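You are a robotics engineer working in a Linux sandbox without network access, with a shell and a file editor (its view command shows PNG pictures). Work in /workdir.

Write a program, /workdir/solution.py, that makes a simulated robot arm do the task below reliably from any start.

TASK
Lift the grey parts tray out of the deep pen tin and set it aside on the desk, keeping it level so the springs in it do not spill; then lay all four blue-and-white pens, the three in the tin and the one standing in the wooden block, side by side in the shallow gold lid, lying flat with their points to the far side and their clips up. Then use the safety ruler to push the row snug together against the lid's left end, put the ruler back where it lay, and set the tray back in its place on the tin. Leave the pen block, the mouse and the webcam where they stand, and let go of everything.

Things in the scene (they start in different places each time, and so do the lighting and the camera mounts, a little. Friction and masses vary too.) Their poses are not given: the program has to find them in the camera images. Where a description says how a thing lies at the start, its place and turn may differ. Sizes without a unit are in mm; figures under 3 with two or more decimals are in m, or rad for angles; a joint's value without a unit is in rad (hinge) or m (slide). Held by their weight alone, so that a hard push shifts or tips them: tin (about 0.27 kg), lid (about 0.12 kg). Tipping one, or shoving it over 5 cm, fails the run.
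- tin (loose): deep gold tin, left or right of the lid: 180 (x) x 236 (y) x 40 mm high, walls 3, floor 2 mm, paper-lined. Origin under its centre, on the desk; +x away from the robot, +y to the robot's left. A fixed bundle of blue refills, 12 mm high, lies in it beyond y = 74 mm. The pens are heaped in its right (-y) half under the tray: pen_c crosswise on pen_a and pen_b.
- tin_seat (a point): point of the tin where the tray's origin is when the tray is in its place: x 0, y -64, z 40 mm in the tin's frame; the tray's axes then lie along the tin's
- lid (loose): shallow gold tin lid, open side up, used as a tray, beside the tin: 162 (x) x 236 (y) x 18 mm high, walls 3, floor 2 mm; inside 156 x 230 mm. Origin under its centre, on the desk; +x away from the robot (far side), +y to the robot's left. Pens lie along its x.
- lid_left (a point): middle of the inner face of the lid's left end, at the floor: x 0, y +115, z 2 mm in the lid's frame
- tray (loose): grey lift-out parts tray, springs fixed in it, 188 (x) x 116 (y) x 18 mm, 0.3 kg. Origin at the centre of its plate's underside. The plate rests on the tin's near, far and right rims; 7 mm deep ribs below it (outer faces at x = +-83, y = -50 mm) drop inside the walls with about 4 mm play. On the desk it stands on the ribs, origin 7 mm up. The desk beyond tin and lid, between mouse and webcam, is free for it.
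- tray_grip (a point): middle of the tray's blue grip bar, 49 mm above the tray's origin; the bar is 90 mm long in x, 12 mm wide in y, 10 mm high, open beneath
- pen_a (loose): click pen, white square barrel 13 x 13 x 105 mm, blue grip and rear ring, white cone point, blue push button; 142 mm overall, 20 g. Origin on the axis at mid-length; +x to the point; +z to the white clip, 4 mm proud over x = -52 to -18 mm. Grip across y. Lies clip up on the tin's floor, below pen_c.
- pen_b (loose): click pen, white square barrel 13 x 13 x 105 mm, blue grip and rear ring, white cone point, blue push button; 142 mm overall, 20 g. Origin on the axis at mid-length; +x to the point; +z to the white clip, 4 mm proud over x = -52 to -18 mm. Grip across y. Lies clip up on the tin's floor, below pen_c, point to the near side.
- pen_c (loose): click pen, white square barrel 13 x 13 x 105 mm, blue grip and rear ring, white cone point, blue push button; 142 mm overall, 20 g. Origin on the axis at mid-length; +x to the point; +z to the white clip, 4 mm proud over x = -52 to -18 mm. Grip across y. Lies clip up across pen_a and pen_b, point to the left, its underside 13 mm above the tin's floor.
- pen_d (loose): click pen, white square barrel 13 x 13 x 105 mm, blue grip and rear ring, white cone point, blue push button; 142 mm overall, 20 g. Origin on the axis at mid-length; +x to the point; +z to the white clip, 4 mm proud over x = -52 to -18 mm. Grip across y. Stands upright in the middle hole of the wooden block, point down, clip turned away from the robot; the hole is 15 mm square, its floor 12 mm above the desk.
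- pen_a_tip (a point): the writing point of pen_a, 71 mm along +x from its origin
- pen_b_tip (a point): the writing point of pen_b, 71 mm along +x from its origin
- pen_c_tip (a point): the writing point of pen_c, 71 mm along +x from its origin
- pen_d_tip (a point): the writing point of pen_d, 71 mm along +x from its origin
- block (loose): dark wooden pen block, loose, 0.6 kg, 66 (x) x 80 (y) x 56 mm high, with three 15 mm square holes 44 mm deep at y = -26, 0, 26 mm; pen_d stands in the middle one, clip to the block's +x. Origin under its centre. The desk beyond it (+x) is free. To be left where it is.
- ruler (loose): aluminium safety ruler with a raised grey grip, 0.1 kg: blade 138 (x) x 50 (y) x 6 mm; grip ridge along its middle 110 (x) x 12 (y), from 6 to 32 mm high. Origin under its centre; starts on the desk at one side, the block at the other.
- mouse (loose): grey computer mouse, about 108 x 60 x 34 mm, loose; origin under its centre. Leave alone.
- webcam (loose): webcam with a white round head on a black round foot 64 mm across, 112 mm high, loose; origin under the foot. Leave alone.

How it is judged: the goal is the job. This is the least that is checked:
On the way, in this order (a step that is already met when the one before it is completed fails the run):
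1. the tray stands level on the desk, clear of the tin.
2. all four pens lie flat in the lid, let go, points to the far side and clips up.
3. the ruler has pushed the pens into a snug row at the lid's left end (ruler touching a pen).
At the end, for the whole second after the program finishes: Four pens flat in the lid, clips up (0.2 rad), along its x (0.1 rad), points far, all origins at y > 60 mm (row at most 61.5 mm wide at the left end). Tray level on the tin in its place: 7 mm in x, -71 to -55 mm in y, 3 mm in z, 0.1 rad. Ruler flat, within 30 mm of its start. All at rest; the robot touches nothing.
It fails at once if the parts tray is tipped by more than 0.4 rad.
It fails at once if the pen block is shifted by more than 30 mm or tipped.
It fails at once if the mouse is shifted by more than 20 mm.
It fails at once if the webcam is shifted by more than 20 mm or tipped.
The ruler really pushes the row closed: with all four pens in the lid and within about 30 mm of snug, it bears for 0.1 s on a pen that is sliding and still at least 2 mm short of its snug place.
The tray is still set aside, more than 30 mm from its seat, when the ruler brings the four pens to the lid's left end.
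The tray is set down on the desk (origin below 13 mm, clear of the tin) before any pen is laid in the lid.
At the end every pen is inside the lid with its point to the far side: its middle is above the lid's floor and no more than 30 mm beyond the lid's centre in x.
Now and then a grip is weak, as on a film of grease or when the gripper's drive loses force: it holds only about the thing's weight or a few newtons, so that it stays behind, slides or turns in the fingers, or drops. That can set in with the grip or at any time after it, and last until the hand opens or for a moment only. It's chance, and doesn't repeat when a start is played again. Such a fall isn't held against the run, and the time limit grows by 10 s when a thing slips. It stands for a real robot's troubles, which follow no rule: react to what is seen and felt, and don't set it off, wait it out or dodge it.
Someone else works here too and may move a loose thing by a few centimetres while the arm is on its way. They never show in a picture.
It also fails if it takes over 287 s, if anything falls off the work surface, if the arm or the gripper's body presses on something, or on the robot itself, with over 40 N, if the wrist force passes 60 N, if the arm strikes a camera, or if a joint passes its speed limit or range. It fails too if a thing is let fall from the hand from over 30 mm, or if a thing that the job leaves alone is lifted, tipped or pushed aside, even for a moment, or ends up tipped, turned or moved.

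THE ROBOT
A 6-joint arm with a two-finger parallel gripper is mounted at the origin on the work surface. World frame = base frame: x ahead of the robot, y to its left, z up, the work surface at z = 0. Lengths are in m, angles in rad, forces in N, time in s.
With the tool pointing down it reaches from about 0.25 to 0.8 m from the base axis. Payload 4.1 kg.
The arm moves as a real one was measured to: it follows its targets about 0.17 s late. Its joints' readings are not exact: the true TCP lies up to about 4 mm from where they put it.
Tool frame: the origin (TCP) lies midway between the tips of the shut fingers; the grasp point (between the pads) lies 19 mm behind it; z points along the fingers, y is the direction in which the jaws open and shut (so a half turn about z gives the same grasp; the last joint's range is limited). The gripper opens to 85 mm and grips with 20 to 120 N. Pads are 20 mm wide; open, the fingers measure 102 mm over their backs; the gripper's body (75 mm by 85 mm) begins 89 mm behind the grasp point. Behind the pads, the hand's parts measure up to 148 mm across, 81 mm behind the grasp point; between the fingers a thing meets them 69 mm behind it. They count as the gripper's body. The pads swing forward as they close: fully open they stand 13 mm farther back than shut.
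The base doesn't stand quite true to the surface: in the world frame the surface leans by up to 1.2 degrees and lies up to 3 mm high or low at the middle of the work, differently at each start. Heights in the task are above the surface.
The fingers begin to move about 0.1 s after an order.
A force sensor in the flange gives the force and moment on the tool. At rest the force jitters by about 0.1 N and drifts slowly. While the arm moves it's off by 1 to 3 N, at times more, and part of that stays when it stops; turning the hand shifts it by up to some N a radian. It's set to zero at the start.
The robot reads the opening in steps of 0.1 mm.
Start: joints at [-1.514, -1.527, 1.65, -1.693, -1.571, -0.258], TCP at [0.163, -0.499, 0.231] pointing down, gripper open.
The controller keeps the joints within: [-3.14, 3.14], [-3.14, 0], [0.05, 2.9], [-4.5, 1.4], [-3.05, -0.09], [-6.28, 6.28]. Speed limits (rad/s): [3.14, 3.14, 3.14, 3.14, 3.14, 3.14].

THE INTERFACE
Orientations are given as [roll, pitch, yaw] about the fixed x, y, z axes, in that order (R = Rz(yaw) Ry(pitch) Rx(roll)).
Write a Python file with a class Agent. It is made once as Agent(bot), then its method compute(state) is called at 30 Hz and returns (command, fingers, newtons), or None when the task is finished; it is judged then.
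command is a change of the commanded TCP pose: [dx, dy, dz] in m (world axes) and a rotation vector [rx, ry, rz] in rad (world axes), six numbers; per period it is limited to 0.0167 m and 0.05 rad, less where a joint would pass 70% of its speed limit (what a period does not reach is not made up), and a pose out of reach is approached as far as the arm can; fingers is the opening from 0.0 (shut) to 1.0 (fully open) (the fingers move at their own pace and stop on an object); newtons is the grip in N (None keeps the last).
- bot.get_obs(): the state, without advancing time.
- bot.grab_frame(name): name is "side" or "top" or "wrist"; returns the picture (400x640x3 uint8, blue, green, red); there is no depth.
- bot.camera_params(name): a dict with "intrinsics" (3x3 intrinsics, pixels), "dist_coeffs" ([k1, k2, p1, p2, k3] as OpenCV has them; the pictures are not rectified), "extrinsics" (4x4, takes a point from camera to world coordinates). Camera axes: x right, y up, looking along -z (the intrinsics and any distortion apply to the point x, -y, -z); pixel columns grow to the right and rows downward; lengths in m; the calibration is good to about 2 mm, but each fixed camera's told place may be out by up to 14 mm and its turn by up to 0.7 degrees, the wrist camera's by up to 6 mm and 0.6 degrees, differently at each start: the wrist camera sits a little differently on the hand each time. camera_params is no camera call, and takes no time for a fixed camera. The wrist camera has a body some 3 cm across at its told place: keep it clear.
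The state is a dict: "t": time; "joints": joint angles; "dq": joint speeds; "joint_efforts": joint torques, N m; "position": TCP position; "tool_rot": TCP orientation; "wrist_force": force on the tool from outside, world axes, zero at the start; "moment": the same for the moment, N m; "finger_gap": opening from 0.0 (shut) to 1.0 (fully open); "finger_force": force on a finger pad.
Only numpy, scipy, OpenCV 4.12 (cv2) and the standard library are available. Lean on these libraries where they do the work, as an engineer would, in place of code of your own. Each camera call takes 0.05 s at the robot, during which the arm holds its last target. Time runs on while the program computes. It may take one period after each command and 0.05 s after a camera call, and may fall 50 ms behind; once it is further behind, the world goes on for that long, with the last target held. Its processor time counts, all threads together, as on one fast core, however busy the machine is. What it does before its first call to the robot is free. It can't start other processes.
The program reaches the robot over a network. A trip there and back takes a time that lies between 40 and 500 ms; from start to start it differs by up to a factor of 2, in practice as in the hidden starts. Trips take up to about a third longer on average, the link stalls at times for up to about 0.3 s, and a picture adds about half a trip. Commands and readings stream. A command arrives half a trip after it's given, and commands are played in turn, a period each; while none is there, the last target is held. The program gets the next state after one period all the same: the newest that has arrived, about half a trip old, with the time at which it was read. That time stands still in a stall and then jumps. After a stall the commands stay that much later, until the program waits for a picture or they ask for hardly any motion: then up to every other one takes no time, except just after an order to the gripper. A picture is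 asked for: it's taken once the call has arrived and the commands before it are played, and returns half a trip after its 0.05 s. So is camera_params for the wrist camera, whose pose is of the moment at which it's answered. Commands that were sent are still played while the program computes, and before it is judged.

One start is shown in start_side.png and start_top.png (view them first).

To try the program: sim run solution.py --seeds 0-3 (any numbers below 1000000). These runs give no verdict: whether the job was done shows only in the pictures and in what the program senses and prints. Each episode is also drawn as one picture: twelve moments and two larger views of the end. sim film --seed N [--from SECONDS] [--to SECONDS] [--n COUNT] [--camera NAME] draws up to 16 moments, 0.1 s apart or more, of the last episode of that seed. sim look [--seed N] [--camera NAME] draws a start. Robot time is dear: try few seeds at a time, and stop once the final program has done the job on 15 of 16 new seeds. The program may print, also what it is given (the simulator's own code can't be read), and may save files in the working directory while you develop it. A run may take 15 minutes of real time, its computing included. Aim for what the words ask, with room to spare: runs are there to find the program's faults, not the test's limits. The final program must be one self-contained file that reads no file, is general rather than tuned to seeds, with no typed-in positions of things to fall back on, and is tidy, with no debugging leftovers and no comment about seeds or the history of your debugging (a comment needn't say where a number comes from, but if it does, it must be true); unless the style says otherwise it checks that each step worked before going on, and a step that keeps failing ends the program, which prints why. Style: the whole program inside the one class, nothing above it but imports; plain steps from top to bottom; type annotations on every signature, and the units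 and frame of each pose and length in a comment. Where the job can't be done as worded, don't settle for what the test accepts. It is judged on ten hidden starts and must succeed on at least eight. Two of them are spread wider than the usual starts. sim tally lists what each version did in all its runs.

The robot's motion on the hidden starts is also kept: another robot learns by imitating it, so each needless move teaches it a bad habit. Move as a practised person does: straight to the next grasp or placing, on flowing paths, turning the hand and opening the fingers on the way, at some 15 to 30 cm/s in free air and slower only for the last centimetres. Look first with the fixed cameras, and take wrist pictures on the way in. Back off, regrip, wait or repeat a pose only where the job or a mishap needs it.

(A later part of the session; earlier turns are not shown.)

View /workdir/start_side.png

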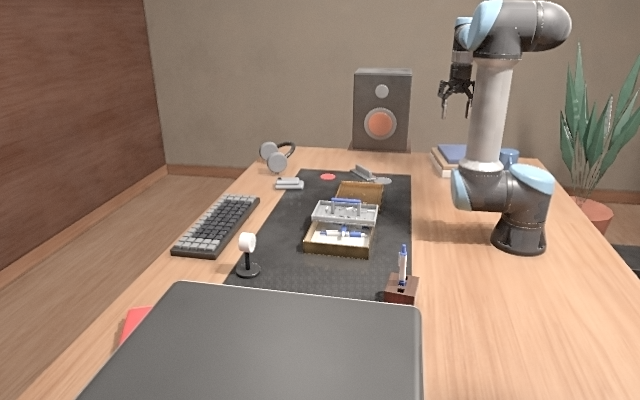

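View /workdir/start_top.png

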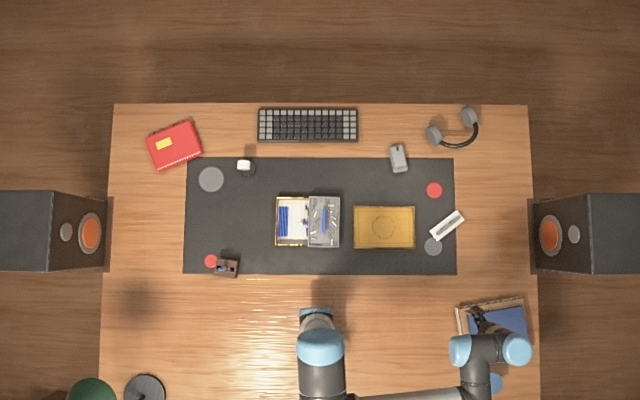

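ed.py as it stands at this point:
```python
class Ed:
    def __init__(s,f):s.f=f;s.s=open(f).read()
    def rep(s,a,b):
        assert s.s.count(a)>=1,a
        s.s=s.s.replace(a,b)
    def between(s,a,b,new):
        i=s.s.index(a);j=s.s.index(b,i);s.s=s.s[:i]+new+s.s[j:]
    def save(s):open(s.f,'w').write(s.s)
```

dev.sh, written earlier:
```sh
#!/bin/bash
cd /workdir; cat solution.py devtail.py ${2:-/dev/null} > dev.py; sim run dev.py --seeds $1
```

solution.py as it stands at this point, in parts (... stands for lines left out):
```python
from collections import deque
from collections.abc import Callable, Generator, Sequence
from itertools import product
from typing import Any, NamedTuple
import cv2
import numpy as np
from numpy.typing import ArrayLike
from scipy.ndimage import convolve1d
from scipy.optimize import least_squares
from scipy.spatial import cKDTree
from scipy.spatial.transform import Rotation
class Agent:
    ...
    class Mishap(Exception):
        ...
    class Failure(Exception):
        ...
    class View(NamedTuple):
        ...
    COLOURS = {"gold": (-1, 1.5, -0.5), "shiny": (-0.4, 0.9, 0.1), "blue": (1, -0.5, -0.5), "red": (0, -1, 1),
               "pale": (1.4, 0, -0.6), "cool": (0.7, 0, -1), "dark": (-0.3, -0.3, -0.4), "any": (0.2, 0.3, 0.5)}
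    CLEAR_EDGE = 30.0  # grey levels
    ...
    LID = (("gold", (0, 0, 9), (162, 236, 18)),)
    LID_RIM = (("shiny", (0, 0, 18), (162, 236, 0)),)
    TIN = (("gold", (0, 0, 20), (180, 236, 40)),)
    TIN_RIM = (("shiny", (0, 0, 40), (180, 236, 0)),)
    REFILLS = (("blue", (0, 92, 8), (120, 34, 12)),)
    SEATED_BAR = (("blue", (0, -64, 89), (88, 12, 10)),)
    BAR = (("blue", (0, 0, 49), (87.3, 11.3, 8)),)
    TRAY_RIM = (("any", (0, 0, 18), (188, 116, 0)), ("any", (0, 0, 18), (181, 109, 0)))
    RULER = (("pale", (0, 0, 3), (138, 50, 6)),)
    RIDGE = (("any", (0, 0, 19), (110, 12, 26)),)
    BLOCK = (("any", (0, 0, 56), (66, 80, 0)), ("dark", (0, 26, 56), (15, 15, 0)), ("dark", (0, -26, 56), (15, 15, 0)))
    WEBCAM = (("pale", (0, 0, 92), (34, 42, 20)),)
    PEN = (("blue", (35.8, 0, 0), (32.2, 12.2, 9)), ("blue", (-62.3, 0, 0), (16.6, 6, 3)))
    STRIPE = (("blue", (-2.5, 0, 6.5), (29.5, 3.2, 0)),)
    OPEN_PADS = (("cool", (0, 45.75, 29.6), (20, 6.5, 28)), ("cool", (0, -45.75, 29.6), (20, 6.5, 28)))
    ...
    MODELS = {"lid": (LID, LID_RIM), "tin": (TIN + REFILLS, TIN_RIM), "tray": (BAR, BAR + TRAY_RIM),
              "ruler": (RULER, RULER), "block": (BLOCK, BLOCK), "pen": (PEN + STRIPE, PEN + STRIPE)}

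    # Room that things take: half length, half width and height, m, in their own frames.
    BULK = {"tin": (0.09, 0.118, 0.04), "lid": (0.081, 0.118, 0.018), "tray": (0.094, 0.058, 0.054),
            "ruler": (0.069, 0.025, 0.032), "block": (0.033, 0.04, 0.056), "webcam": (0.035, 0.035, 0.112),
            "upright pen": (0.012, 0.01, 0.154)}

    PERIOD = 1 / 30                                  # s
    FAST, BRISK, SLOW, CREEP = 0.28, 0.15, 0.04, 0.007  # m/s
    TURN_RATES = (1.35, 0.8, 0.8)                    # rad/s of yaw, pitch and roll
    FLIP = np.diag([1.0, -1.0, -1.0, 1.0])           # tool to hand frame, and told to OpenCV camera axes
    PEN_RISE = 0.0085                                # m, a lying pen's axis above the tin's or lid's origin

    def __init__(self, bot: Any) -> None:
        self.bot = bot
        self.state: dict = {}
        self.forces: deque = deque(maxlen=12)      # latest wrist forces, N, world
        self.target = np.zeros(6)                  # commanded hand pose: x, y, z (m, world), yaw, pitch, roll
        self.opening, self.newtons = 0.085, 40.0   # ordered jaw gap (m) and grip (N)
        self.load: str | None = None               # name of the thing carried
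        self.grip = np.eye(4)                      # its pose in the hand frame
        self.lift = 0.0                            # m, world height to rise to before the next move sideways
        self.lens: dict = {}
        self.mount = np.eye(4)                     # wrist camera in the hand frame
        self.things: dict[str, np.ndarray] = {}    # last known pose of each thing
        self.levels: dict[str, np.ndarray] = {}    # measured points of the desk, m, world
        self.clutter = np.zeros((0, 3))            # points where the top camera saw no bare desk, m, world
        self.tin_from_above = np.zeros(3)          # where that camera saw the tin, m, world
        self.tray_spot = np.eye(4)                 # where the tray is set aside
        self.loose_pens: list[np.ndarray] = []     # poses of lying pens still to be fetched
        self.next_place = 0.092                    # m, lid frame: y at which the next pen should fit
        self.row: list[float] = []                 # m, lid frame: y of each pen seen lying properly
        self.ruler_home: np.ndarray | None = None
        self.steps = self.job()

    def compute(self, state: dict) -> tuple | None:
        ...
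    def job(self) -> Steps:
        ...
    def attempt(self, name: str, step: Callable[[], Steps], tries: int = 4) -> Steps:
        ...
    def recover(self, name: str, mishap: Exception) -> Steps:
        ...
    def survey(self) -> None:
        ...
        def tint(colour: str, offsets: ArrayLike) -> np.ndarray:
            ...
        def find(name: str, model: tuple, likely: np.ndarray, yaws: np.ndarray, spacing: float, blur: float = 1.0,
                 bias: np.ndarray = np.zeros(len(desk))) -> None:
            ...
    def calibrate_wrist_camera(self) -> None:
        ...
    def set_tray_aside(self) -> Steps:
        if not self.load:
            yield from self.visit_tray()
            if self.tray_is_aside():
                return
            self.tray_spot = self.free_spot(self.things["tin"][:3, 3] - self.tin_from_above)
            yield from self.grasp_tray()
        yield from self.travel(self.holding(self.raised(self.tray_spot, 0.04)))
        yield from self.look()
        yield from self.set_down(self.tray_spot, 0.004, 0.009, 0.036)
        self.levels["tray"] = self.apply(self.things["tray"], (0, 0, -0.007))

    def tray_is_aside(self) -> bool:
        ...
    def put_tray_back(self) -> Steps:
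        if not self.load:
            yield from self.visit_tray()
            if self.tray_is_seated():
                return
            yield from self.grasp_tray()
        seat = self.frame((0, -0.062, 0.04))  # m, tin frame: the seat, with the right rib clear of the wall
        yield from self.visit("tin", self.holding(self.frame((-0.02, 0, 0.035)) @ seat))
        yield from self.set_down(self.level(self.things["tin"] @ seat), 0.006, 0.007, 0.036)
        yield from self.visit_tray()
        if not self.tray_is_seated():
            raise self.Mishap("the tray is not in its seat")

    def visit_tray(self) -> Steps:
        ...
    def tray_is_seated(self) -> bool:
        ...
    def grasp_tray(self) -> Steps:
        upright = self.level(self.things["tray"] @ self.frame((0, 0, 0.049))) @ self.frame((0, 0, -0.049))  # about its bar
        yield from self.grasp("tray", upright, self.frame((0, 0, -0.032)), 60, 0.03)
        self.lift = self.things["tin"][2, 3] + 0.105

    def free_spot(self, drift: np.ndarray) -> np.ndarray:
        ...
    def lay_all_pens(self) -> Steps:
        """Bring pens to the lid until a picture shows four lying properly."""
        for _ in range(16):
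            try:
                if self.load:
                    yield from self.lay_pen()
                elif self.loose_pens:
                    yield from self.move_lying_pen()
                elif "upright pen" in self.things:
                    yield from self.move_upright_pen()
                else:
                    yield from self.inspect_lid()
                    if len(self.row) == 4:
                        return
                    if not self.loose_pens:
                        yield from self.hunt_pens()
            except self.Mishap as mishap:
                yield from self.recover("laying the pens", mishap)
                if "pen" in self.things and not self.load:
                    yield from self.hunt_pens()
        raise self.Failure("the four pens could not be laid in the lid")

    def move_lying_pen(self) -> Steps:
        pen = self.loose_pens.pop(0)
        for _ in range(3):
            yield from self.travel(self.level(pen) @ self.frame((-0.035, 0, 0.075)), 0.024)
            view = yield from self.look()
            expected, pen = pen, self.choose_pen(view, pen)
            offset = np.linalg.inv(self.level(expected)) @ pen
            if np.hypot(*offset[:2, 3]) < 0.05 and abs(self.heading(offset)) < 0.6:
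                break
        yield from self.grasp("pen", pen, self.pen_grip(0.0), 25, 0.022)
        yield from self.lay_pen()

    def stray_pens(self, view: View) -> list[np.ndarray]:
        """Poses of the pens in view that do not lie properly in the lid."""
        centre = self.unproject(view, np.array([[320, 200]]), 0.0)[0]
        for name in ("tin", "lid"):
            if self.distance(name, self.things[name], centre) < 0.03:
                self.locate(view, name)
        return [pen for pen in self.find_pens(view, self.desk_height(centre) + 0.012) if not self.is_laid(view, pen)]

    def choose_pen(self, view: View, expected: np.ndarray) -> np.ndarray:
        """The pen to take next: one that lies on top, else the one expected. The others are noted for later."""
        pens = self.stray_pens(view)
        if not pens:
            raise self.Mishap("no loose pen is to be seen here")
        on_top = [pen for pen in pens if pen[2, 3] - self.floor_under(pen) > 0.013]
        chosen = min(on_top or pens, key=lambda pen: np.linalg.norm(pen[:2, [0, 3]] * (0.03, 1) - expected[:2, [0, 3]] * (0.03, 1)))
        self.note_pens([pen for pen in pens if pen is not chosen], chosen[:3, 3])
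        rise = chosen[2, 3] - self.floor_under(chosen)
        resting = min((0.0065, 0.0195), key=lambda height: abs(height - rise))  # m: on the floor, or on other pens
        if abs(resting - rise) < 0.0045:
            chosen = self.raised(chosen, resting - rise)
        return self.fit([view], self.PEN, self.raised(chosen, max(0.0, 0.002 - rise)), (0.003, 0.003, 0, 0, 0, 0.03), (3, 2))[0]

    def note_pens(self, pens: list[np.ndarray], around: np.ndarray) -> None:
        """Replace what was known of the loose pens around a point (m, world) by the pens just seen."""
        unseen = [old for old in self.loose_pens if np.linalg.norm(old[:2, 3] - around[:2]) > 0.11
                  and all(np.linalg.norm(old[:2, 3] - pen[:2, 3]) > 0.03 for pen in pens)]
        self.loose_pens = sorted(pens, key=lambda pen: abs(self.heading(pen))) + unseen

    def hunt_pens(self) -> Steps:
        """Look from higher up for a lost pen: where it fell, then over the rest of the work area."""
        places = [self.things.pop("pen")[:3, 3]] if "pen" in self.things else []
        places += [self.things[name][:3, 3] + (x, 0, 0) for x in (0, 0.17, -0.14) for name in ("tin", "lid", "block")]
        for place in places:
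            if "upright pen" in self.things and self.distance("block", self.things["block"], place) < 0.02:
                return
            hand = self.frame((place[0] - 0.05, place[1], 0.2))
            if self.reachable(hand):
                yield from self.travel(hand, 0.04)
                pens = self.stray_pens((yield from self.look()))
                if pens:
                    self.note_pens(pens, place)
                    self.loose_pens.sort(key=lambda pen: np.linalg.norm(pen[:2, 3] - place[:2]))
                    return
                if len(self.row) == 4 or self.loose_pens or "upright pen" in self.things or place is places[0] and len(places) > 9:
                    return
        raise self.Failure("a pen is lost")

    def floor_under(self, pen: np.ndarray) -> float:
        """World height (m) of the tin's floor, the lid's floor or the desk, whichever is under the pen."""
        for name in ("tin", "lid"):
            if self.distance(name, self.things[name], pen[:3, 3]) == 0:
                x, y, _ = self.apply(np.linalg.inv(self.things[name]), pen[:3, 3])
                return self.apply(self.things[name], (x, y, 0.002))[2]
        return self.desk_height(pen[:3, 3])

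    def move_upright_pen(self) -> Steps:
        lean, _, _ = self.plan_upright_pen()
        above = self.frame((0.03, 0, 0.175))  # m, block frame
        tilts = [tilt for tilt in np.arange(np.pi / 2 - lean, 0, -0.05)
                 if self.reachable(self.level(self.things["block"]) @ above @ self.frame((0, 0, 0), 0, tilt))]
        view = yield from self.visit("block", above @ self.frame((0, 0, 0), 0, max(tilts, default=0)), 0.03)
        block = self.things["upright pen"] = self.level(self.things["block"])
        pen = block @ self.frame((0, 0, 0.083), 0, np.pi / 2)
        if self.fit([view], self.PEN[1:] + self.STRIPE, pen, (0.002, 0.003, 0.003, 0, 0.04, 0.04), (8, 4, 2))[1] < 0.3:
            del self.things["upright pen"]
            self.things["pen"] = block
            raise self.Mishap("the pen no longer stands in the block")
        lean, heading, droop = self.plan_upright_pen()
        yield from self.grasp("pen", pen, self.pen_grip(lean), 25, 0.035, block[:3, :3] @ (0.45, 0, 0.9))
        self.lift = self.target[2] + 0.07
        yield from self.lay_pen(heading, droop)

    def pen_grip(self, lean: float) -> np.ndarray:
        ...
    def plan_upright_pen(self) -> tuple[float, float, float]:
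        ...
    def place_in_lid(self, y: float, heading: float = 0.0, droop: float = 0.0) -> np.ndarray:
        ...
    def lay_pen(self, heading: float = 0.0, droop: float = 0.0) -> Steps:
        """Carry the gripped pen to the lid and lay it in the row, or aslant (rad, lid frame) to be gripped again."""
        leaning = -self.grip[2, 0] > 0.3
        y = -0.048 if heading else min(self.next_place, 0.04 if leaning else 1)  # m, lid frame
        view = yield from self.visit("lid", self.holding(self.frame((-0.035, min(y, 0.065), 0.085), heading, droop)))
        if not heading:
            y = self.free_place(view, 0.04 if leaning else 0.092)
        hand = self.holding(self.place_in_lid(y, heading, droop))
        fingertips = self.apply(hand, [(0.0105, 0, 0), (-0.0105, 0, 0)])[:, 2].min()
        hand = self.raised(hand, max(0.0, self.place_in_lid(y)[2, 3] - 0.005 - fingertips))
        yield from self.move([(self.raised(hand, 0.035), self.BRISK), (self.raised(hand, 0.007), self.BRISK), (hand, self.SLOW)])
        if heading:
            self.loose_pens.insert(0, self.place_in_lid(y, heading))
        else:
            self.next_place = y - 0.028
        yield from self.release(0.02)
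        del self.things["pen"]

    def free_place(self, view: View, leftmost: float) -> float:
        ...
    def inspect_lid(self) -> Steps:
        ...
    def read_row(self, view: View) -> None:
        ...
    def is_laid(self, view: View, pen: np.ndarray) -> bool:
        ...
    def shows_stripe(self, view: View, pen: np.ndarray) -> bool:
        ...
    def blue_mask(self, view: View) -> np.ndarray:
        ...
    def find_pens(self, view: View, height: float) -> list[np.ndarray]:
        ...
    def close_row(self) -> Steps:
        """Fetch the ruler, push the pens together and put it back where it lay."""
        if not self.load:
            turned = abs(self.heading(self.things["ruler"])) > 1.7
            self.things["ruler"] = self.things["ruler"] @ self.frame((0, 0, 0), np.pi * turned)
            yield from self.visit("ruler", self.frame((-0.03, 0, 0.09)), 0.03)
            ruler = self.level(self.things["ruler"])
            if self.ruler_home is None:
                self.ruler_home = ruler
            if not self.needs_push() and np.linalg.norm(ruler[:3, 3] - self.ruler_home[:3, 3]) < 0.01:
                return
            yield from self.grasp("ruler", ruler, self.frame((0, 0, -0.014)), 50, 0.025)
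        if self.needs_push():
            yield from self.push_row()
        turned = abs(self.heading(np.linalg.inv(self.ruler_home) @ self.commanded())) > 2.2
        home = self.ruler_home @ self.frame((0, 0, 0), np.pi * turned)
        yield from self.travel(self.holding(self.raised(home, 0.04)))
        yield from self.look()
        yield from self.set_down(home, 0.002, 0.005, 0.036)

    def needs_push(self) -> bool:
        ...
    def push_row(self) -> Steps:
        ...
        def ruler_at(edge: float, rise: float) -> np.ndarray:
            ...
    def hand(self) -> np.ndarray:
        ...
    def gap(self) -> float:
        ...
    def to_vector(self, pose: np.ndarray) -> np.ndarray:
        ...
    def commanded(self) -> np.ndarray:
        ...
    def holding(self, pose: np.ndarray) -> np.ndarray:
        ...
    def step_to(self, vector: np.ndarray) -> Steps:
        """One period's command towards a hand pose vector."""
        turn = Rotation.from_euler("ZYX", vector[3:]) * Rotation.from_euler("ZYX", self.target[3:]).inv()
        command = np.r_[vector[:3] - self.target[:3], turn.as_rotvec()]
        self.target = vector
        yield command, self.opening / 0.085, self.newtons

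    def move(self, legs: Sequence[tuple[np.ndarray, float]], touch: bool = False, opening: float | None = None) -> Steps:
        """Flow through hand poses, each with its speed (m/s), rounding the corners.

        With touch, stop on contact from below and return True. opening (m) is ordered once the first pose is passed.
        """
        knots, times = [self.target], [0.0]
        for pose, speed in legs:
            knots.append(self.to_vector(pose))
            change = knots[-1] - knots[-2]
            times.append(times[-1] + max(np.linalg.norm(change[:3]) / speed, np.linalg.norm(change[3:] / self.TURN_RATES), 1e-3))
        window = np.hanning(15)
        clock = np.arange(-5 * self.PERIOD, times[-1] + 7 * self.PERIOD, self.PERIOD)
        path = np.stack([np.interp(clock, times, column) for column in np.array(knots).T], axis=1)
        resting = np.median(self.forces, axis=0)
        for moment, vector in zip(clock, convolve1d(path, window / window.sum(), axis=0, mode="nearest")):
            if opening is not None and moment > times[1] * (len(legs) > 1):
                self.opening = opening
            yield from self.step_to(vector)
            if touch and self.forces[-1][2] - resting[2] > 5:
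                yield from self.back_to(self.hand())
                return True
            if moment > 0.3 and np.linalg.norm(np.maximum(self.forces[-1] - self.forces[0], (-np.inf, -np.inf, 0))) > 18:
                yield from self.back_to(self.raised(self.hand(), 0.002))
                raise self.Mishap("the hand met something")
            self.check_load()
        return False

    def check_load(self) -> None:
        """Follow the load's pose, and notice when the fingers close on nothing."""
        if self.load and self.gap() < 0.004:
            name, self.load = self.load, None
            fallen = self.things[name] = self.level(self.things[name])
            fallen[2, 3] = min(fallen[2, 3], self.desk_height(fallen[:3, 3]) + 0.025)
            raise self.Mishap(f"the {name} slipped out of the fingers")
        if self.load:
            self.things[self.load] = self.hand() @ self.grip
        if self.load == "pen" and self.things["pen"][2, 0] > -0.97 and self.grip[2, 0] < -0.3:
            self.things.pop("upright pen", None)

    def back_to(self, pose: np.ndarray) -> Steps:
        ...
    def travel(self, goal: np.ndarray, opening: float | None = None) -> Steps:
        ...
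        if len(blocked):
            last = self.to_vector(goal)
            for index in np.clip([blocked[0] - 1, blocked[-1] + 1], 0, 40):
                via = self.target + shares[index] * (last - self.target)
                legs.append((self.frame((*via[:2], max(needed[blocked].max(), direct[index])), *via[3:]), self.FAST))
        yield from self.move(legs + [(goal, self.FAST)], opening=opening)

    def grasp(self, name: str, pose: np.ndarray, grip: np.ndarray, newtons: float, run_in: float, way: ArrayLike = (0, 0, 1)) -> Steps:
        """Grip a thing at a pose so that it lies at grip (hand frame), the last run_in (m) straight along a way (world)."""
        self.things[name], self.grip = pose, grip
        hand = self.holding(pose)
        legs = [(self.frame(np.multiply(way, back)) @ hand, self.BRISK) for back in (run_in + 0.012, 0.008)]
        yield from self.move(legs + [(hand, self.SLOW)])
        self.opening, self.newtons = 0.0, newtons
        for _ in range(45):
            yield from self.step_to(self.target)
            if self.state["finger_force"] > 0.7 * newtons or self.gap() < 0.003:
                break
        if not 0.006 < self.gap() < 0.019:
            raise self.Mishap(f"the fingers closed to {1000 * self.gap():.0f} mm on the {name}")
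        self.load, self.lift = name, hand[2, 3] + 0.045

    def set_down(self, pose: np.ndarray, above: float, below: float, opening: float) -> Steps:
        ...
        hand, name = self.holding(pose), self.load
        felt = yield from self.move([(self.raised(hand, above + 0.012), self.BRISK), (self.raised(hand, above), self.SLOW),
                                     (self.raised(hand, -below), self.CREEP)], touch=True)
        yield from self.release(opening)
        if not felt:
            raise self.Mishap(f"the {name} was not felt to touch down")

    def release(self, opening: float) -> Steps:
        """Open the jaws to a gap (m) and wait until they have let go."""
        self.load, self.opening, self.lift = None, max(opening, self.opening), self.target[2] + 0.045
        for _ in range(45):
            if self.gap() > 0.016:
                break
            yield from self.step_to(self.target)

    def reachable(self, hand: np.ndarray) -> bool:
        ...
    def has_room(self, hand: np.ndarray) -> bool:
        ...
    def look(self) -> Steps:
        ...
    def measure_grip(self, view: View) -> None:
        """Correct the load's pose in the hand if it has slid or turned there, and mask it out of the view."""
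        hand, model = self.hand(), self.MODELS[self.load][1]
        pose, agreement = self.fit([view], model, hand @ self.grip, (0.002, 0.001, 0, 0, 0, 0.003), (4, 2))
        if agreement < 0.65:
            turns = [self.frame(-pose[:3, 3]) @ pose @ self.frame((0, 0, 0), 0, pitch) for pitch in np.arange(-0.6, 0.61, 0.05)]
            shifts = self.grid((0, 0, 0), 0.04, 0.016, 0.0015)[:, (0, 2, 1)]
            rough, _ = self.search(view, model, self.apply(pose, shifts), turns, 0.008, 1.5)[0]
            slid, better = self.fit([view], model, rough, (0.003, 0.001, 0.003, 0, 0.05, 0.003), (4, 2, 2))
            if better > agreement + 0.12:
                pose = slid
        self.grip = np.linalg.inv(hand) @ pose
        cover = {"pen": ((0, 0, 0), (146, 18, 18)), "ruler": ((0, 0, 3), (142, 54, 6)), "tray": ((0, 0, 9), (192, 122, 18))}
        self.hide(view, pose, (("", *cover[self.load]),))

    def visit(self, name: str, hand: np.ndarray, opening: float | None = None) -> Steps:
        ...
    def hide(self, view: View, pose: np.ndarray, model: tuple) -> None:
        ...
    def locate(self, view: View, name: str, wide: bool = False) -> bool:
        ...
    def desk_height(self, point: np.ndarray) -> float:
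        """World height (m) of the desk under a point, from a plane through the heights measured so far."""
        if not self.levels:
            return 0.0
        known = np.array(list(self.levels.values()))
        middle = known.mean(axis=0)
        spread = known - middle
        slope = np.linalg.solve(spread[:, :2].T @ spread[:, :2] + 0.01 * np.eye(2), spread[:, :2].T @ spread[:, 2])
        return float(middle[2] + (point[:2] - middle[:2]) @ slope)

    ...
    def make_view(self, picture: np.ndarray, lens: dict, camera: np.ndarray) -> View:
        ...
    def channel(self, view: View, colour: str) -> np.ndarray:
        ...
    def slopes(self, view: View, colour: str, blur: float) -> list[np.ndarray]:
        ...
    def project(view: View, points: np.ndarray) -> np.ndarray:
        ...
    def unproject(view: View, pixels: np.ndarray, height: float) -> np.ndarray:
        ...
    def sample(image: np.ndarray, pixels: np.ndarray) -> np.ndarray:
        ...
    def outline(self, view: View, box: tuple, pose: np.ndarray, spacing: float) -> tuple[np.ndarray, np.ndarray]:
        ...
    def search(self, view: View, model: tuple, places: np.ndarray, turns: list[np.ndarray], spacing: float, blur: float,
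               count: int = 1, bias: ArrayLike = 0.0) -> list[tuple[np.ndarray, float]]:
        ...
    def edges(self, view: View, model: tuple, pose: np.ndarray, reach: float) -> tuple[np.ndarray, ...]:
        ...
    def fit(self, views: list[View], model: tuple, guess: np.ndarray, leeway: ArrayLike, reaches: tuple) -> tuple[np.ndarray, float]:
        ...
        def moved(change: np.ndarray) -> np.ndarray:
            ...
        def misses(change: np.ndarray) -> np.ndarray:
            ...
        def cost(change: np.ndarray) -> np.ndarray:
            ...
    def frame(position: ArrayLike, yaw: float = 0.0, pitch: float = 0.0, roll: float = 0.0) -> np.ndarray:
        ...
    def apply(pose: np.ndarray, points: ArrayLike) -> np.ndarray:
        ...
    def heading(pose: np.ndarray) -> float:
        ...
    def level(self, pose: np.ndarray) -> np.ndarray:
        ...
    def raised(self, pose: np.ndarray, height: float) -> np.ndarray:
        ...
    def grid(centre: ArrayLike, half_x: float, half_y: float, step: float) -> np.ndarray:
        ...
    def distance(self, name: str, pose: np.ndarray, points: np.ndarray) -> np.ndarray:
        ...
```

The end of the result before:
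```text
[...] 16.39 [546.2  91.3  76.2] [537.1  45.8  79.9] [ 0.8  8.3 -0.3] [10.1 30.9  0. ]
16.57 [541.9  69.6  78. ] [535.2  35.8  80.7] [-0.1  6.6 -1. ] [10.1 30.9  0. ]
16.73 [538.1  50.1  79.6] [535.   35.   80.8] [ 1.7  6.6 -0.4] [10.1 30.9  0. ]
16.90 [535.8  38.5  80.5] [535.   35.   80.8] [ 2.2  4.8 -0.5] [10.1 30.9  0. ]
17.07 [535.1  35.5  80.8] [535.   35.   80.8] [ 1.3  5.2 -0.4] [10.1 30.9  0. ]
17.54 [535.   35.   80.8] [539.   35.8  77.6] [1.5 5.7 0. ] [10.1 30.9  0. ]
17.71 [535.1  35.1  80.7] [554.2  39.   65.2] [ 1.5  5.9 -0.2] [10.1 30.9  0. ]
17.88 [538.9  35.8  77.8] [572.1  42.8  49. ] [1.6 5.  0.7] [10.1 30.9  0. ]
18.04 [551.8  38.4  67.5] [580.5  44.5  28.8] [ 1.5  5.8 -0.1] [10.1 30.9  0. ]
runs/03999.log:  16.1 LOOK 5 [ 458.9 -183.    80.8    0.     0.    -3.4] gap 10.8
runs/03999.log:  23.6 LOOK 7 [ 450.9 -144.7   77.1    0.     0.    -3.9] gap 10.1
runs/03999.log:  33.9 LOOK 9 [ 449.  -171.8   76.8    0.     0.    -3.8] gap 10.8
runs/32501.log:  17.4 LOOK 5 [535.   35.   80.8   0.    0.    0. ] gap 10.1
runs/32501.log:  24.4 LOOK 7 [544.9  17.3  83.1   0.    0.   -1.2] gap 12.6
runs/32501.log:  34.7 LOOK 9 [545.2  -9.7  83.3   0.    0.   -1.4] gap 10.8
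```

```bash
cd /workdir; cp -r runs runs1; cat > ih.py <<'E'
import sys,glob,pickle,cv2,numpy as np
from solution import Agent
from scipy.spatial.transform import Rotation as R
np.set_printoptions(precision=1,suppress=True,linewidth=170)
a=Agent(None)
def sh(p):return np.r_[p[[0,2],3]*1000,np.degrees(np.arcsin(-p[2,0]))]
for tag in sorted({f.split('/')[1][:5] for f in glob.glob('runs1/*.log')}):
    pics=[]
    for f in sorted(glob.glob(f'runs1/{tag}_*.pk')): pics+=pickle.load(open(f,'rb'))[1]
    for i,d in enumerate(pics):
        if d['gap']>.014:continue
        m,p,_=d['fits'][0];H=d['hand'];v=a.make_view(d['im'],d['lens'],d['cam']);inner=500*d['gap']
        pen=m[0][2][0]<40
        if not pen: 
            v.free[:]=d['free']|v.free*0
        v=a.make_view(d['im'],d['lens'],d['cam'])
        for side in(-1,1):a.hide(v,H,(("",(0,side*(inner+4+1.5*pen),33),(22,10-3*pen,66)),("",(0,side*(inner+11),75),(20,18,40)),("",(-5,side*(inner+26),93),(32,36,36)),("",(-26,side*40,105),(46,80,20))))
        q,ag=a.fit([v],m,p,(.004,.001,.004,0,.06 ,.003),(7,4,2))
        q2,ag2=a.fit([v],m,p,(.004,.001,.004,0,.015,.003),(7,4,2))
        print(tag,i,'pen' if pen else m[0][0],round(d['gap']*1e3,1),sh(np.linalg.inv(H)@p),sh(np.linalg.inv(H)@q),round(ag,2),sh(np.linalg.inv(H)@q2),round(ag2,2))
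E
python3 ih.py
```

```text
03999 3 blue 7.5 [ -0.3 -32.    0. ] [  0.3 -35.5  -1.1] 0.99 [  0.2 -35.4  -0.9] 0.99
03999 5 pen 10.8 [-0.4  4.2 -0. ] [0.1 8.2 2.7] 0.9 [0.2 9.5 1.4] 0.82
03999 7 pen 10.1 [0.7 4.2 0. ] [0.7 4.  1.9] 0.79 [0.8 4.7 1.4] 0.82
03999 9 pen 10.8 [ 0.6  4.2 -0. ] [1.2 9.2 3.5] 0.74 [ 1.1 11.7  0.6] 0.68
03999 11 pen 10.7 [-5.6  0.2 56. ] [-3.2  9.  57.2] 0.82 [-3.6  8.1 56.7] 0.82
03999 14 pale 8.6 [ -0.8 -14.   -0. ] [ -0.8 -15.    0.4] 0.93 [ -0.8 -14.9   0.3] 0.91
03999 15 pale 8.6 [ -0.8 -14.   -0. ] [ -0.9 -15.5   0.7] 0.94 [ -0.9 -15.2   0.5] 0.94
03999 16 pale 8.6 [ -0.3 -14.    0. ] [ -0.2 -14.2   0.5] 0.94 [ -0.2 -14.1   0.4] 0.94
03999 18 blue 8.2 [ -0. -32.  -0.] [  0.3 -32.2  -1. ] 0.98 [  0.3 -32.2  -0.9] 0.98
17778 3 blue 8.2 [ -0.8 -32.    0. ] [ -0.7 -32.1  -0.3] 0.95 [ -0.7 -32.1  -0.2] 0.95
17778 5 pen 10.8 [-0.8  4.2 -0. ] [-0.3  7.6  2.3] 0.86 [-0.2  8.5  1.6] 0.84
17778 7 pen 10.8 [-0.7  4.2  0. ] [-0.3  7.7  2.4] 0.86 [-0.   8.9  1.5] 0.85
17778 11 pen 10.8 [-0.2  4.2 -0. ] [0.3 8.  3.2] 0.82 [ 0.5 11.   0.2] 0.77
17778 13 pen 10.8 [-5.7 -0.2 64. ] [-4.6  3.5 64.4] 0.8 [-4.8  3.2 64.2] 0.8
17778 15 pen 10.8 [ 0.7  4.2 -0. ] [1.4 9.4 2.8] 0.83 [ 1.4 10.   1.9] 0.86
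17778 18 pale 8.4 [ -1. -14.   0.] [ -1.  -15.8   0.4] 0.95 [ -1.  -15.7   0.3] 0.95
17778 19 pale 8.4 [ -1. -14.   0.] [ -1.  -15.9   0.4] 0.95 [ -1.1 -16.    0.4] 0.95
17778 20 pale 8.4 [ -0.5 -14.    0. ] [ -0.5 -14.6  -0. ] 0.95 [ -0.5 -14.6  -0.1] 0.95
17778 22 blue 8.0 [ -0.3 -32.    0. ] [ -0.3 -32.4  -0.3] 0.95 [ -0.3 -32.4  -0.3] 0.95
21842 3 blue 8.0 [ -0.5 -32.   -0. ] [ -0.5 -32.4  -0.1] 0.98 [ -0.5 -32.4  -0.1] 0.98
21842 5 pen 10.8 [-1.4  4.2 -0. ] [-1.1  3.1 -4.8] 0.79 [-1.2  5.  -0.9] 0.68
21842 7 pen 10.8 [0.1 4.2 0. ] [ 0.6  3.3 -6.4] 0.79 [ 0.7  8.4 -0.1] 0.82
21842 9 pen 10.8 [-0.5  4.2 -0. ] [-0.3  3.4 -4.1] 0.82 [-0.2  5.2 -1. ] 0.85
21842 11 pen 10.7 [-5.  -0.2 52. ] [-1.9 10.8 54.7] 0.91 [-3.6 10.  52.3] 0.89
21842 14 pale 8.4 [ -0.7 -14.    0. ] [ -0.6 -16.5   0.7] 1.0 [ -0.6 -16.5   0.6] 1.0
21842 15 pale 8.4 [ -0.7 -14.    0. ] [ -0.6 -16.7   0.7] 1.0 [ -0.6 -16.6   0.6] 1.0
21842 16 pale 8.4 [ -0.4 -14.   -0. ] [ -0.4 -15.3  -0.2] 1.0 [ -0.4 -15.3  -0.1] 1.0
21842 18 blue 8.0 [ -0.6 -32.    0. ] [ -0.5 -32.4   0. ] 0.96 [ -0.5 -32.4   0. ] 0.96
28771 3 blue 8.2 [ -0.3 -32.   -0. ] [ -0.3 -32.7  -0.1] 0.97 [ -0.3 -32.7  -0.1] 0.97
28771 5 pen 10.8 [-0.3  4.2 -0. ] [0.4 9.8 2.2] 0.57 [0.1 7.4 0.1] 0.58
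28771 7 pen 10.8 [-0.   4.2 -0. ] [0.5 8.9 2.7] 0.59 [0.2 6.1 0.1] 0.62
28771 9 pen 10.8 [-0.2  4.2 -0. ] [0.5 9.7 1.4] 0.59 [0.5 8.7 0.2] 0.65
28771 11 pen 10.7 [-2.9 -0.9 40. ] [ 0.7  8.4 45.3] 0.9 [-1.8  6.  40.5] 0.88
28771 14 pale 8.6 [ -0.5 -14.   -0. ] [ -0.3 -16.7  -1.3] 0.97 [ -0.3 -16.7  -1.1] 0.96
28771 15 pale 8.6 [ -0.5 -14.   -0. ] [ -0.3 -16.7  -1.2] 0.98 [ -0.3 -16.6  -1.1] 0.96
28771 16 pale 8.6 [ -0.3 -14.    0. ] [ -0.1 -16.3  -1.4] 0.98 [ -0.1 -16.3  -1.2] 0.96
28771 18 blue 8.2 [ -0.1 -32.   -0. ] [ -0.3 -32.3   0.3] 0.91 [ -0.3 -32.3   0.2] 0.89
32501 3 blue 8.2 [ -0.2 -32.    0. ] [ -0.3 -32.2   0.8] 0.97 [ -0.3 -32.2   0.7] 0.96
32501 5 pen 10.1 [-0.3  4.2 -0. ] [-0.4  3.3  2.8] 0.92 [-0.3  5.4  0.8] 0.89
32501 7 pen 12.6 [ 0.5  4.2 -0. ] [1.1 9.3 2.7] 0.88 [ 0.7  5.7 -0.4] 0.86
32501 9 pen 10.8 [-0.6  4.2 -0. ] [-0.3  7.2  2.7] 0.86 [-0.1 10.4 -0.2] 0.83
32501 11 pen 10.8 [-4.5 -0.4 48. ] [-0.9  8.5 52.1] 0.85 [-3.1  7.4 48.4] 0.83
32501 14 pale 8.4 [ -0. -14.   0.] [ -0.2 -16.1   1.7] 0.94 [ -0.2 -16.    1.5] 0.94
32501 15 pale 8.4 [ -0. -14.   0.] [ -0.1 -16.8   2.3] 0.96 [ -0.1 -16.5   1.8] 0.96
32501 16 pale 8.4 [  0.3 -14.    0. ] [  0.2 -14.5   0.7] 0.96 [  0.2 -14.5   0.6] 0.96
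32501 18 blue 8.2 [ -0.3 -32.   -0. ] [ -0.4 -32.2   1.2] 0.91 [ -0.4 -32.4   0.8] 0.91
67928 3 blue 8.2 [ -0.7 -32.   -0. ] [ -0.6 -32.7   0.5] 0.91 [ -0.5 -32.7   0.4] 0.92
67928 5 pen 10.8 [-0.5  4.2  0. ] [0.1 9.5 1.1] 0.91 [0.1 9.7 0.9] 0.91
67928 9 pen 10.8 [0.  4.2 0. ] [ 0.7 10.2  1.3] 0.91 [ 0.9 10.7  1.1] 0.89
67928 11 pen 10.8 [-0.4  4.2 -0. ] [0.1 9.7 1. ] 0.91 [ 0.2 10.   0.8] 0.92
67928 13 pen 10.8 [-5.4  0.3 52. ] [-1.1 12.2 56.1] 0.87 [-3.6 11.1 52.1] 0.83
67928 16 pale 8.4 [ -0.2 -14.   -0. ] [ -0.4 -16.    2.3] 0.94 [ -0.2 -17.    0.2] 0.91
67928 17 pale 8.4 [ -0.3 -14.   -0. ] [ -0.4 -16.3   2.6] 0.94 [ -0.2 -17.6   0.2] 0.91
67928 18 pale 8.4 [ -0.2 -14.   -0. ] [ -0.3 -14.7   1.4] 0.94 [ -0.3 -14.7   1.3] 0.94
67928 20 blue 8.2 [ -0.2 -32.    0. ] [ -0.3 -32.4   1.1] 0.92 [ -0.3 -32.5   0.9] 0.92
```

```bash
cd /workdir; python3 - <<'E'
from ed import Ed
e=Ed('solution.py');rep,between=e.rep,e.between
rep('0.28, 0.15, 0.04, 0.007','0.28, 0.15, 0.04, 0.004')
rep('''self.opening, self.newtons = 0.085, 40.0   # ordered jaw gap (m) and grip (N)''','''self.opening = 0.085                       # m, ordered jaw gap''')
rep('self.opening / 0.085, self.newtons','self.opening / 0.085, self.GRIP')
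rep('''    FLIP =''','''    GRIP = 22.0                                      # N; light, so that a load slides before the wrist is overloaded
    FLIP =''')
rep('''        self.lift = 0.0  ''','''        self.gaps: list[float] = []                # m, jaw gaps read since it was gripped
        self.lift = 0.0  ''')
between('    def grasp(','    def release','''    def grasp(self, name: str, pose: np.ndarray, grip: np.ndarray, run_in: float, way: ArrayLike = (0, 0, 1)) -> Steps:
        """Grip a thing at a pose so that it lies at grip (hand frame), the last run_in (m) straight along a way (world)."""
        self.things[name], self.grip = pose, grip
        hand = self.holding(pose)
        legs = [(self.frame(np.multiply(way, back)) @ hand, self.BRISK) for back in (run_in + 0.012, 0.008)]
        yield from self.move(legs + [(hand, self.SLOW)])
        for _ in range(2):
            self.opening, closed_at = 0.0, np.inf
            for _ in range(60):
                yield from self.step_to(self.target)
                closed_at = min(closed_at, self.state["t"]) if self.gap() < 0.0145 else np.inf
                if self.state["finger_force"] > 0.8 * self.GRIP or self.state["t"] > closed_at + 0.15:
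                    break
            if not 0.006 < self.gap() < 0.019:
                raise self.Mishap(f"the fingers closed to {1000 * self.gap():.0f} mm on the {name}")
            if self.state["finger_force"] > 0.5 * self.GRIP:
                self.load, self.gaps, self.lift = name, [], hand[2, 3] + 0.045
                return
            print(f"{self.state['t']:.1f} s: the grip on the {name} feels weak")
            yield from self.release(0.022)
        raise self.Mishap(f"the fingers get no hold on the {name}")

    def load_slid(self) -> bool:
        """Whether the jaws have moved since they settled on the load, as they do when it slides on the pads."""
        return len(self.gaps) > 8 and bool(np.ptp(self.gaps[8:]) > 0.00025)

    def lower(self, hand: np.ndarray, above: float, below: float) -> Steps:
        """Lower the load, feeling for support from above to below (m) a hand pose; True if it was felt."""
        return (yield from self.move([(self.raised(hand, above + 0.025), self.BRISK), (self.raised(hand, above + 0.007), self.BRISK),
                                      (self.raised(hand, above), self.SLOW), (self.raised(hand, -below), self.CREEP)], touch=True))

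    def set_down(self, pose: np.ndarray, above: float, below: float) -> Steps:
        """Put the tray or ruler down at a pose whose height may be out by above and below (m), and let go."""
        name = self.load
        felt = yield from self.lower(self.holding(pose), above + 0.002 * self.load_slid(), below + 0.003 * self.load_slid())
        yield from self.release(0.036)
        if not felt:
            raise self.Mishap(f"the {name} was not felt to touch down")

''')
rep('self.set_down(self.tray_spot, 0.004, 0.009, 0.036)','self.set_down(self.tray_spot, 0.003, 0.007)')
rep('self.set_down(self.level(self.things["tin"] @ seat), 0.006, 0.007, 0.036)','self.set_down(self.level(self.things["tin"] @ seat), 0.001, 0.006)')
rep('self.set_down(home, 0.002, 0.005, 0.036)','self.set_down(home, 0.0015, 0.004)')
rep('self.frame((0, 0, -0.032)), 60, 0.03)','self.frame((0, 0, -0.032)), 0.03)')
rep('self.pen_grip(0.0), 25, 0.022)','self.pen_grip(0.0), 0.022)')
rep('self.pen_grip(lean), 25, 0.035,','self.pen_grip(lean), 0.035,')
rep('self.frame((0, 0, -0.014)), 50, 0.025)','self.frame((0, 0, -0.014)), 0.025)')
rep('''            if touch and self.forces[-1][2] - resting[2] > 5:''','''            if touch and self.forces[-1][2] - resting[2] > (3 if moment > times[-2] + 0.2 else 7):''')
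rep('''            self.things[self.load] = self.hand() @ self.grip
''','''            self.things[self.load] = self.hand() @ self.grip
            self.gaps.append(self.gap())
''')
rep('''        yield from self.move([(self.raised(hand, 0.035), self.BRISK), (self.raised(hand, 0.007), self.BRISK), (hand, self.SLOW)])
''','''        if self.load_slid():
            yield from self.lower(hand, 0.006, 0.0)
        else:
            yield from self.move([(self.raised(hand, 0.035), self.BRISK), (self.raised(hand, 0.007), self.BRISK), (hand, self.SLOW)])
''')
rep('''        if agreement < 0.65:''','''        if agreement < 0.5 or self.load_slid():''')
rep('''            if better > agreement + 0.12:''','''            if better > agreement + (0.2 if self.load == "pen" else 0):  # a pen's blue parts show its depth poorly''')
rep('''        slope = np.linalg.solve(spread[:, :2].T @ spread[:, :2] + 0.01 * np.eye(2), spread[:, :2].T @ spread[:, 2])''',
'''        seen_slope = 0.7 * self.things["tin"][2, :2]
        slope = np.linalg.solve(spread[:, :2].T @ spread[:, :2] + 0.01 * np.eye(2), spread[:, :2].T @ spread[:, 2] + 0.01 * seen_slope)''')
rep('from a plane through the heights measured so far."""','from the heights measured so far and the tin\'s tilt."""')
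between('                yield from self.recover("laying the pens"','        raise self.Failure("the four','''                yield from self.recover("laying the pens", mishap)
                if "pen" in self.things and not self.load:
                    fallen = self.things.pop("pen")
                    if "upright pen" not in self.things or self.distance("block", self.things["block"], fallen[:3, 3]) > 0:
                        self.loose_pens.insert(0, fallen)
''')
rep('''                    if not self.loose_pens:
                        yield from self.hunt_pens()
''','''                    if not self.loose_pens:
                        yield from self.sweep_desk()
''')
between('    def move_lying_pen','    def stray_pens','''    def move_lying_pen(self) -> Steps:
        pen = self.loose_pens.pop(0)
        for _ in range(4):
            yield from self.travel(self.level(pen) @ self.frame((-0.035, 0, 0.075)), 0.024)
            view = yield from self.look()
            pens = self.stray_pens(view)
            if not pens:
                pens = yield from self.look_around(pen[:3, 3])
                if not pens:
                    raise self.Mishap("no loose pen is to be seen here")
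                pen = min(pens, key=lambda other: np.linalg.norm(other[:2, 3] - pen[:2, 3]))
                continue
            expected, pen = pen, self.choose_pen(view, pens, pen)
            offset = np.linalg.inv(self.level(expected)) @ pen
            if np.hypot(*offset[:2, 3]) < 0.05 and abs(self.heading(offset)) < 0.6:
                break
        else:
            raise self.Mishap("the loose pen cannot be made out")
        if not self.shows_stripe(view, pen):
            raise self.Failure("pen on side")
        yield from self.grasp("pen", pen, self.pen_grip(0.0), 0.022)
        yield from self.lay_pen()

''')
rep('''    def choose_pen(self, view: View, expected: np.ndarray) -> np.ndarray:''','''    def choose_pen(self, view: View, pens: list[np.ndarray], expected: np.ndarray) -> np.ndarray:''')
rep('''        pens = self.stray_pens(view)
        if not pens:
            raise self.Mishap("no loose pen is to be seen here")
        on_top''','''        on_top''')
between('    def hunt_pens','    def floor_under','''    def look_around(self, place: np.ndarray) -> Steps:
        """The stray pens seen from high above a place (m, world)."""
        hand = self.frame((*place[:2], 0.21), self.target[3]) @ self.frame((-0.04, 0, 0))
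        if not self.reachable(hand):
            return []
        yield from self.travel(hand)
        return self.stray_pens((yield from self.look()))

    def sweep_desk(self) -> Steps:
        """Look over the work area, piece by piece, until a missing pen turns up."""
        for ahead, name in product((0, 0.2, -0.16), ("tin", "block", "lid")):
            self.loose_pens = yield from self.look_around(self.things[name][:3, 3] + (ahead, 0, 0))
            if self.loose_pens:
                return
        raise self.Failure("a pen is lost")

''')
rep('''            self.things["pen"] = block
''','''            self.things["pen"] = block @ self.frame((0, 0, 0.03))
''')
e.save()
E
cat > drop.py <<'E'
_B2=Agent
import random as _r
class Agent(_B2):
    """test only: opens the jaws briefly while carrying"""
    def __init__(s,bot):
        super().__init__(bot);s.k=0;s.when=None;s.ng=0;s.plan=None
    def grasp(s,name,*a,**k):
        yield from super().grasp(name,*a,**k)
        if s.plan is None:s.rng=_r.Random(int(s.tag)+SALT);s.plan=s.rng.choice(WHICH);s.cnt={}
        s.cnt[name]=s.cnt.get(name,0)+1
        if (name,s.cnt[name])==s.plan:s.when=s.rng.randint(*RANGE);s.k=0;print('will drop',s.plan,s.when)
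    def compute(s,st):
        r=super().compute(st)
        if r is not None and s.when is not None:
            s.k+=1
            if s.when<=s.k<s.when+4 and s.load: return r[0],.2,r[2]
            if s.k>s.when+4:s.when=None
        return r
E
(cat drop.py; echo "SALT=0;WHICH=[('pen',1),('pen',2),('pen',3),('pen',4)];RANGE=(18,60)") > x.py
rm runs/*; ./dev.sh 7-14 x.py| grep -v drawn
```

```text
seed 7: ran (36.48 s, 0.8 s of it while the program computed)
  peaks (forces smoothed over 0.04 s; joint_speed as a share of its limit): {'wrist_N': 10.82, 'joint_speed': 0.44}
  printed:
    tag 87189
    will drop ('pen', 3) 60
    33.1 s, laying the pens: the pen slipped out of the fingers
    Stopped at 34.8 s: pen on side
    [] ['-4.4']
seed 8: ran (84.33 s, 1.23 s of it while the program computed)
  peaks (forces smoothed over 0.04 s; joint_speed as a share of its limit): {'wrist_N': 50.23, 'joint_speed': 0.57}; upsets: ['lid was moved 16 mm at 18.7 s']
  printed:
    tag 52049
    5.2 s, setting the tray aside: the tray slipped out of the fingers
    will drop ('pen', 1) 51
    20.0 s, laying the pens: the pen slipped out of the fingers
    25.9 s, laying the pens: the hand met something
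    ['  69.3 ROW [ 69.  108.4  82.6  95.3] 0', '  76.3 SEAT [218.9  -4.3   5.   -0.4   0.2   0.1]', '  82.9 SEAT [  0.3 -63.5  39.3  -0.    0.7  -0. ]'] ['-2.3', '0.2', '0.9']
seed 9: stopped at 42.46 s: the force at the wrist passed 60 N (42.46 s, 0.53 s of it while the program computed)
  peaks (forces smoothed over 0.04 s; joint_speed as a share of its limit): {'wrist_N': 61.55, 'joint_speed': 0.6}; upsets: ['lid was moved 22 mm at 15.3 s']
  printed:
    tag 47955
    21.8 s, laying the pens: the pen slipped out of the fingers
    will drop ('pen', 4) 35
    34.1 s, laying the pens: the pen slipped out of the fingers
seed 10: ran (32.91 s, 0.78 s of it while the program computed)
  peaks (forces smoothed over 0.04 s; joint_speed as a share of its limit): {'wrist_N': 32.65, 'joint_speed': 0.5}
  printed:
    tag 70296
    will drop ('pen', 2) 49
    23.0 s, laying the pens: the pen slipped out of the fingers
    Stopped at 31.2 s: pen on side
    [] ['3.3']
seed 11: ran (44.08 s, 0.69 s of it while the program computed)
  peaks (forces smoothed over 0.04 s; joint_speed as a share of its limit): {'wrist_N': 16.68, 'joint_speed': 0.52}
  printed:
    tag 00131
    5.7 s, setting the tray aside: the tray slipped out of the fingers
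    will drop ('pen', 3) 41
    38.7 s, laying the pens: the pen slipped out of the fingers
    Stopped at 42.4 s: pen on side
    [] ['-0.2']
seed 12: ran (77.94 s, 1.34 s of it while the program computed)
  peaks (forces smoothed over 0.04 s; joint_speed as a share of its limit): {'wrist_N': 37.06, 'joint_speed': 0.55}
  printed:
    tag 03188
    will drop ('pen', 2) 41
    24.3 s, laying the pens: the pen slipped out of the fingers
    ['  63.1 ROW [ 69.6 109.5  82.1  96.5] 0', '  69.9 SEAT [-218.9  -62.9    5.3    0.5    0.5   -0. ]', '  76.5 SEAT [  1.1 -61.4  39.   -0.2   0.3   0. ]'] ['-4.4', '0.3', '0.0']
seed 13: ran (84.79 s, 1.21 s of it while the program computed)
  peaks (forces smoothed over 0.04 s; joint_speed as a share of its limit): {'wrist_N': 8.73, 'joint_speed': 0.45}; upsets: ['lid was moved 32 mm at 2.8 s']
  printed:
    tag 64513
    will drop ('pen', 2) 36
    25.4 s, laying the pens: the pen slipped out of the fingers
    ['  67.6 ROW [108.7  70.1  82.9  95.4] 0', '  76.0 SEAT [206.7 -77.6   6.8  -0.9  -0.4  -0.1]', '  83.3 SEAT [  0.6 -62.2  39.   -0.2   0.3   0.1]'] ['-1.7', '0.4', '-0.7']
seed 14: ran (74.66 s, 1.07 s of it while the program computed)
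  peaks (forces smoothed over 0.04 s; joint_speed as a share of its limit): {'wrist_N': 21.24, 'joint_speed': 0.48}
  printed:
    tag 25208
    will drop ('pen', 1) 58
    16.3 s, laying the pens: the pen slipped out of the fingers
    ['  61.0 ROW [109.2  69.9  83.   95.7] 0', '  66.9 SEAT [-216.1  -61.3    6.5    0.4    0.2    0.1]', '  73.2 SEAT [  1.5 -61.6  39.3  -0.    0.1   0. ]'] ['-2.0', '0.3', '0.6']
8 run
```

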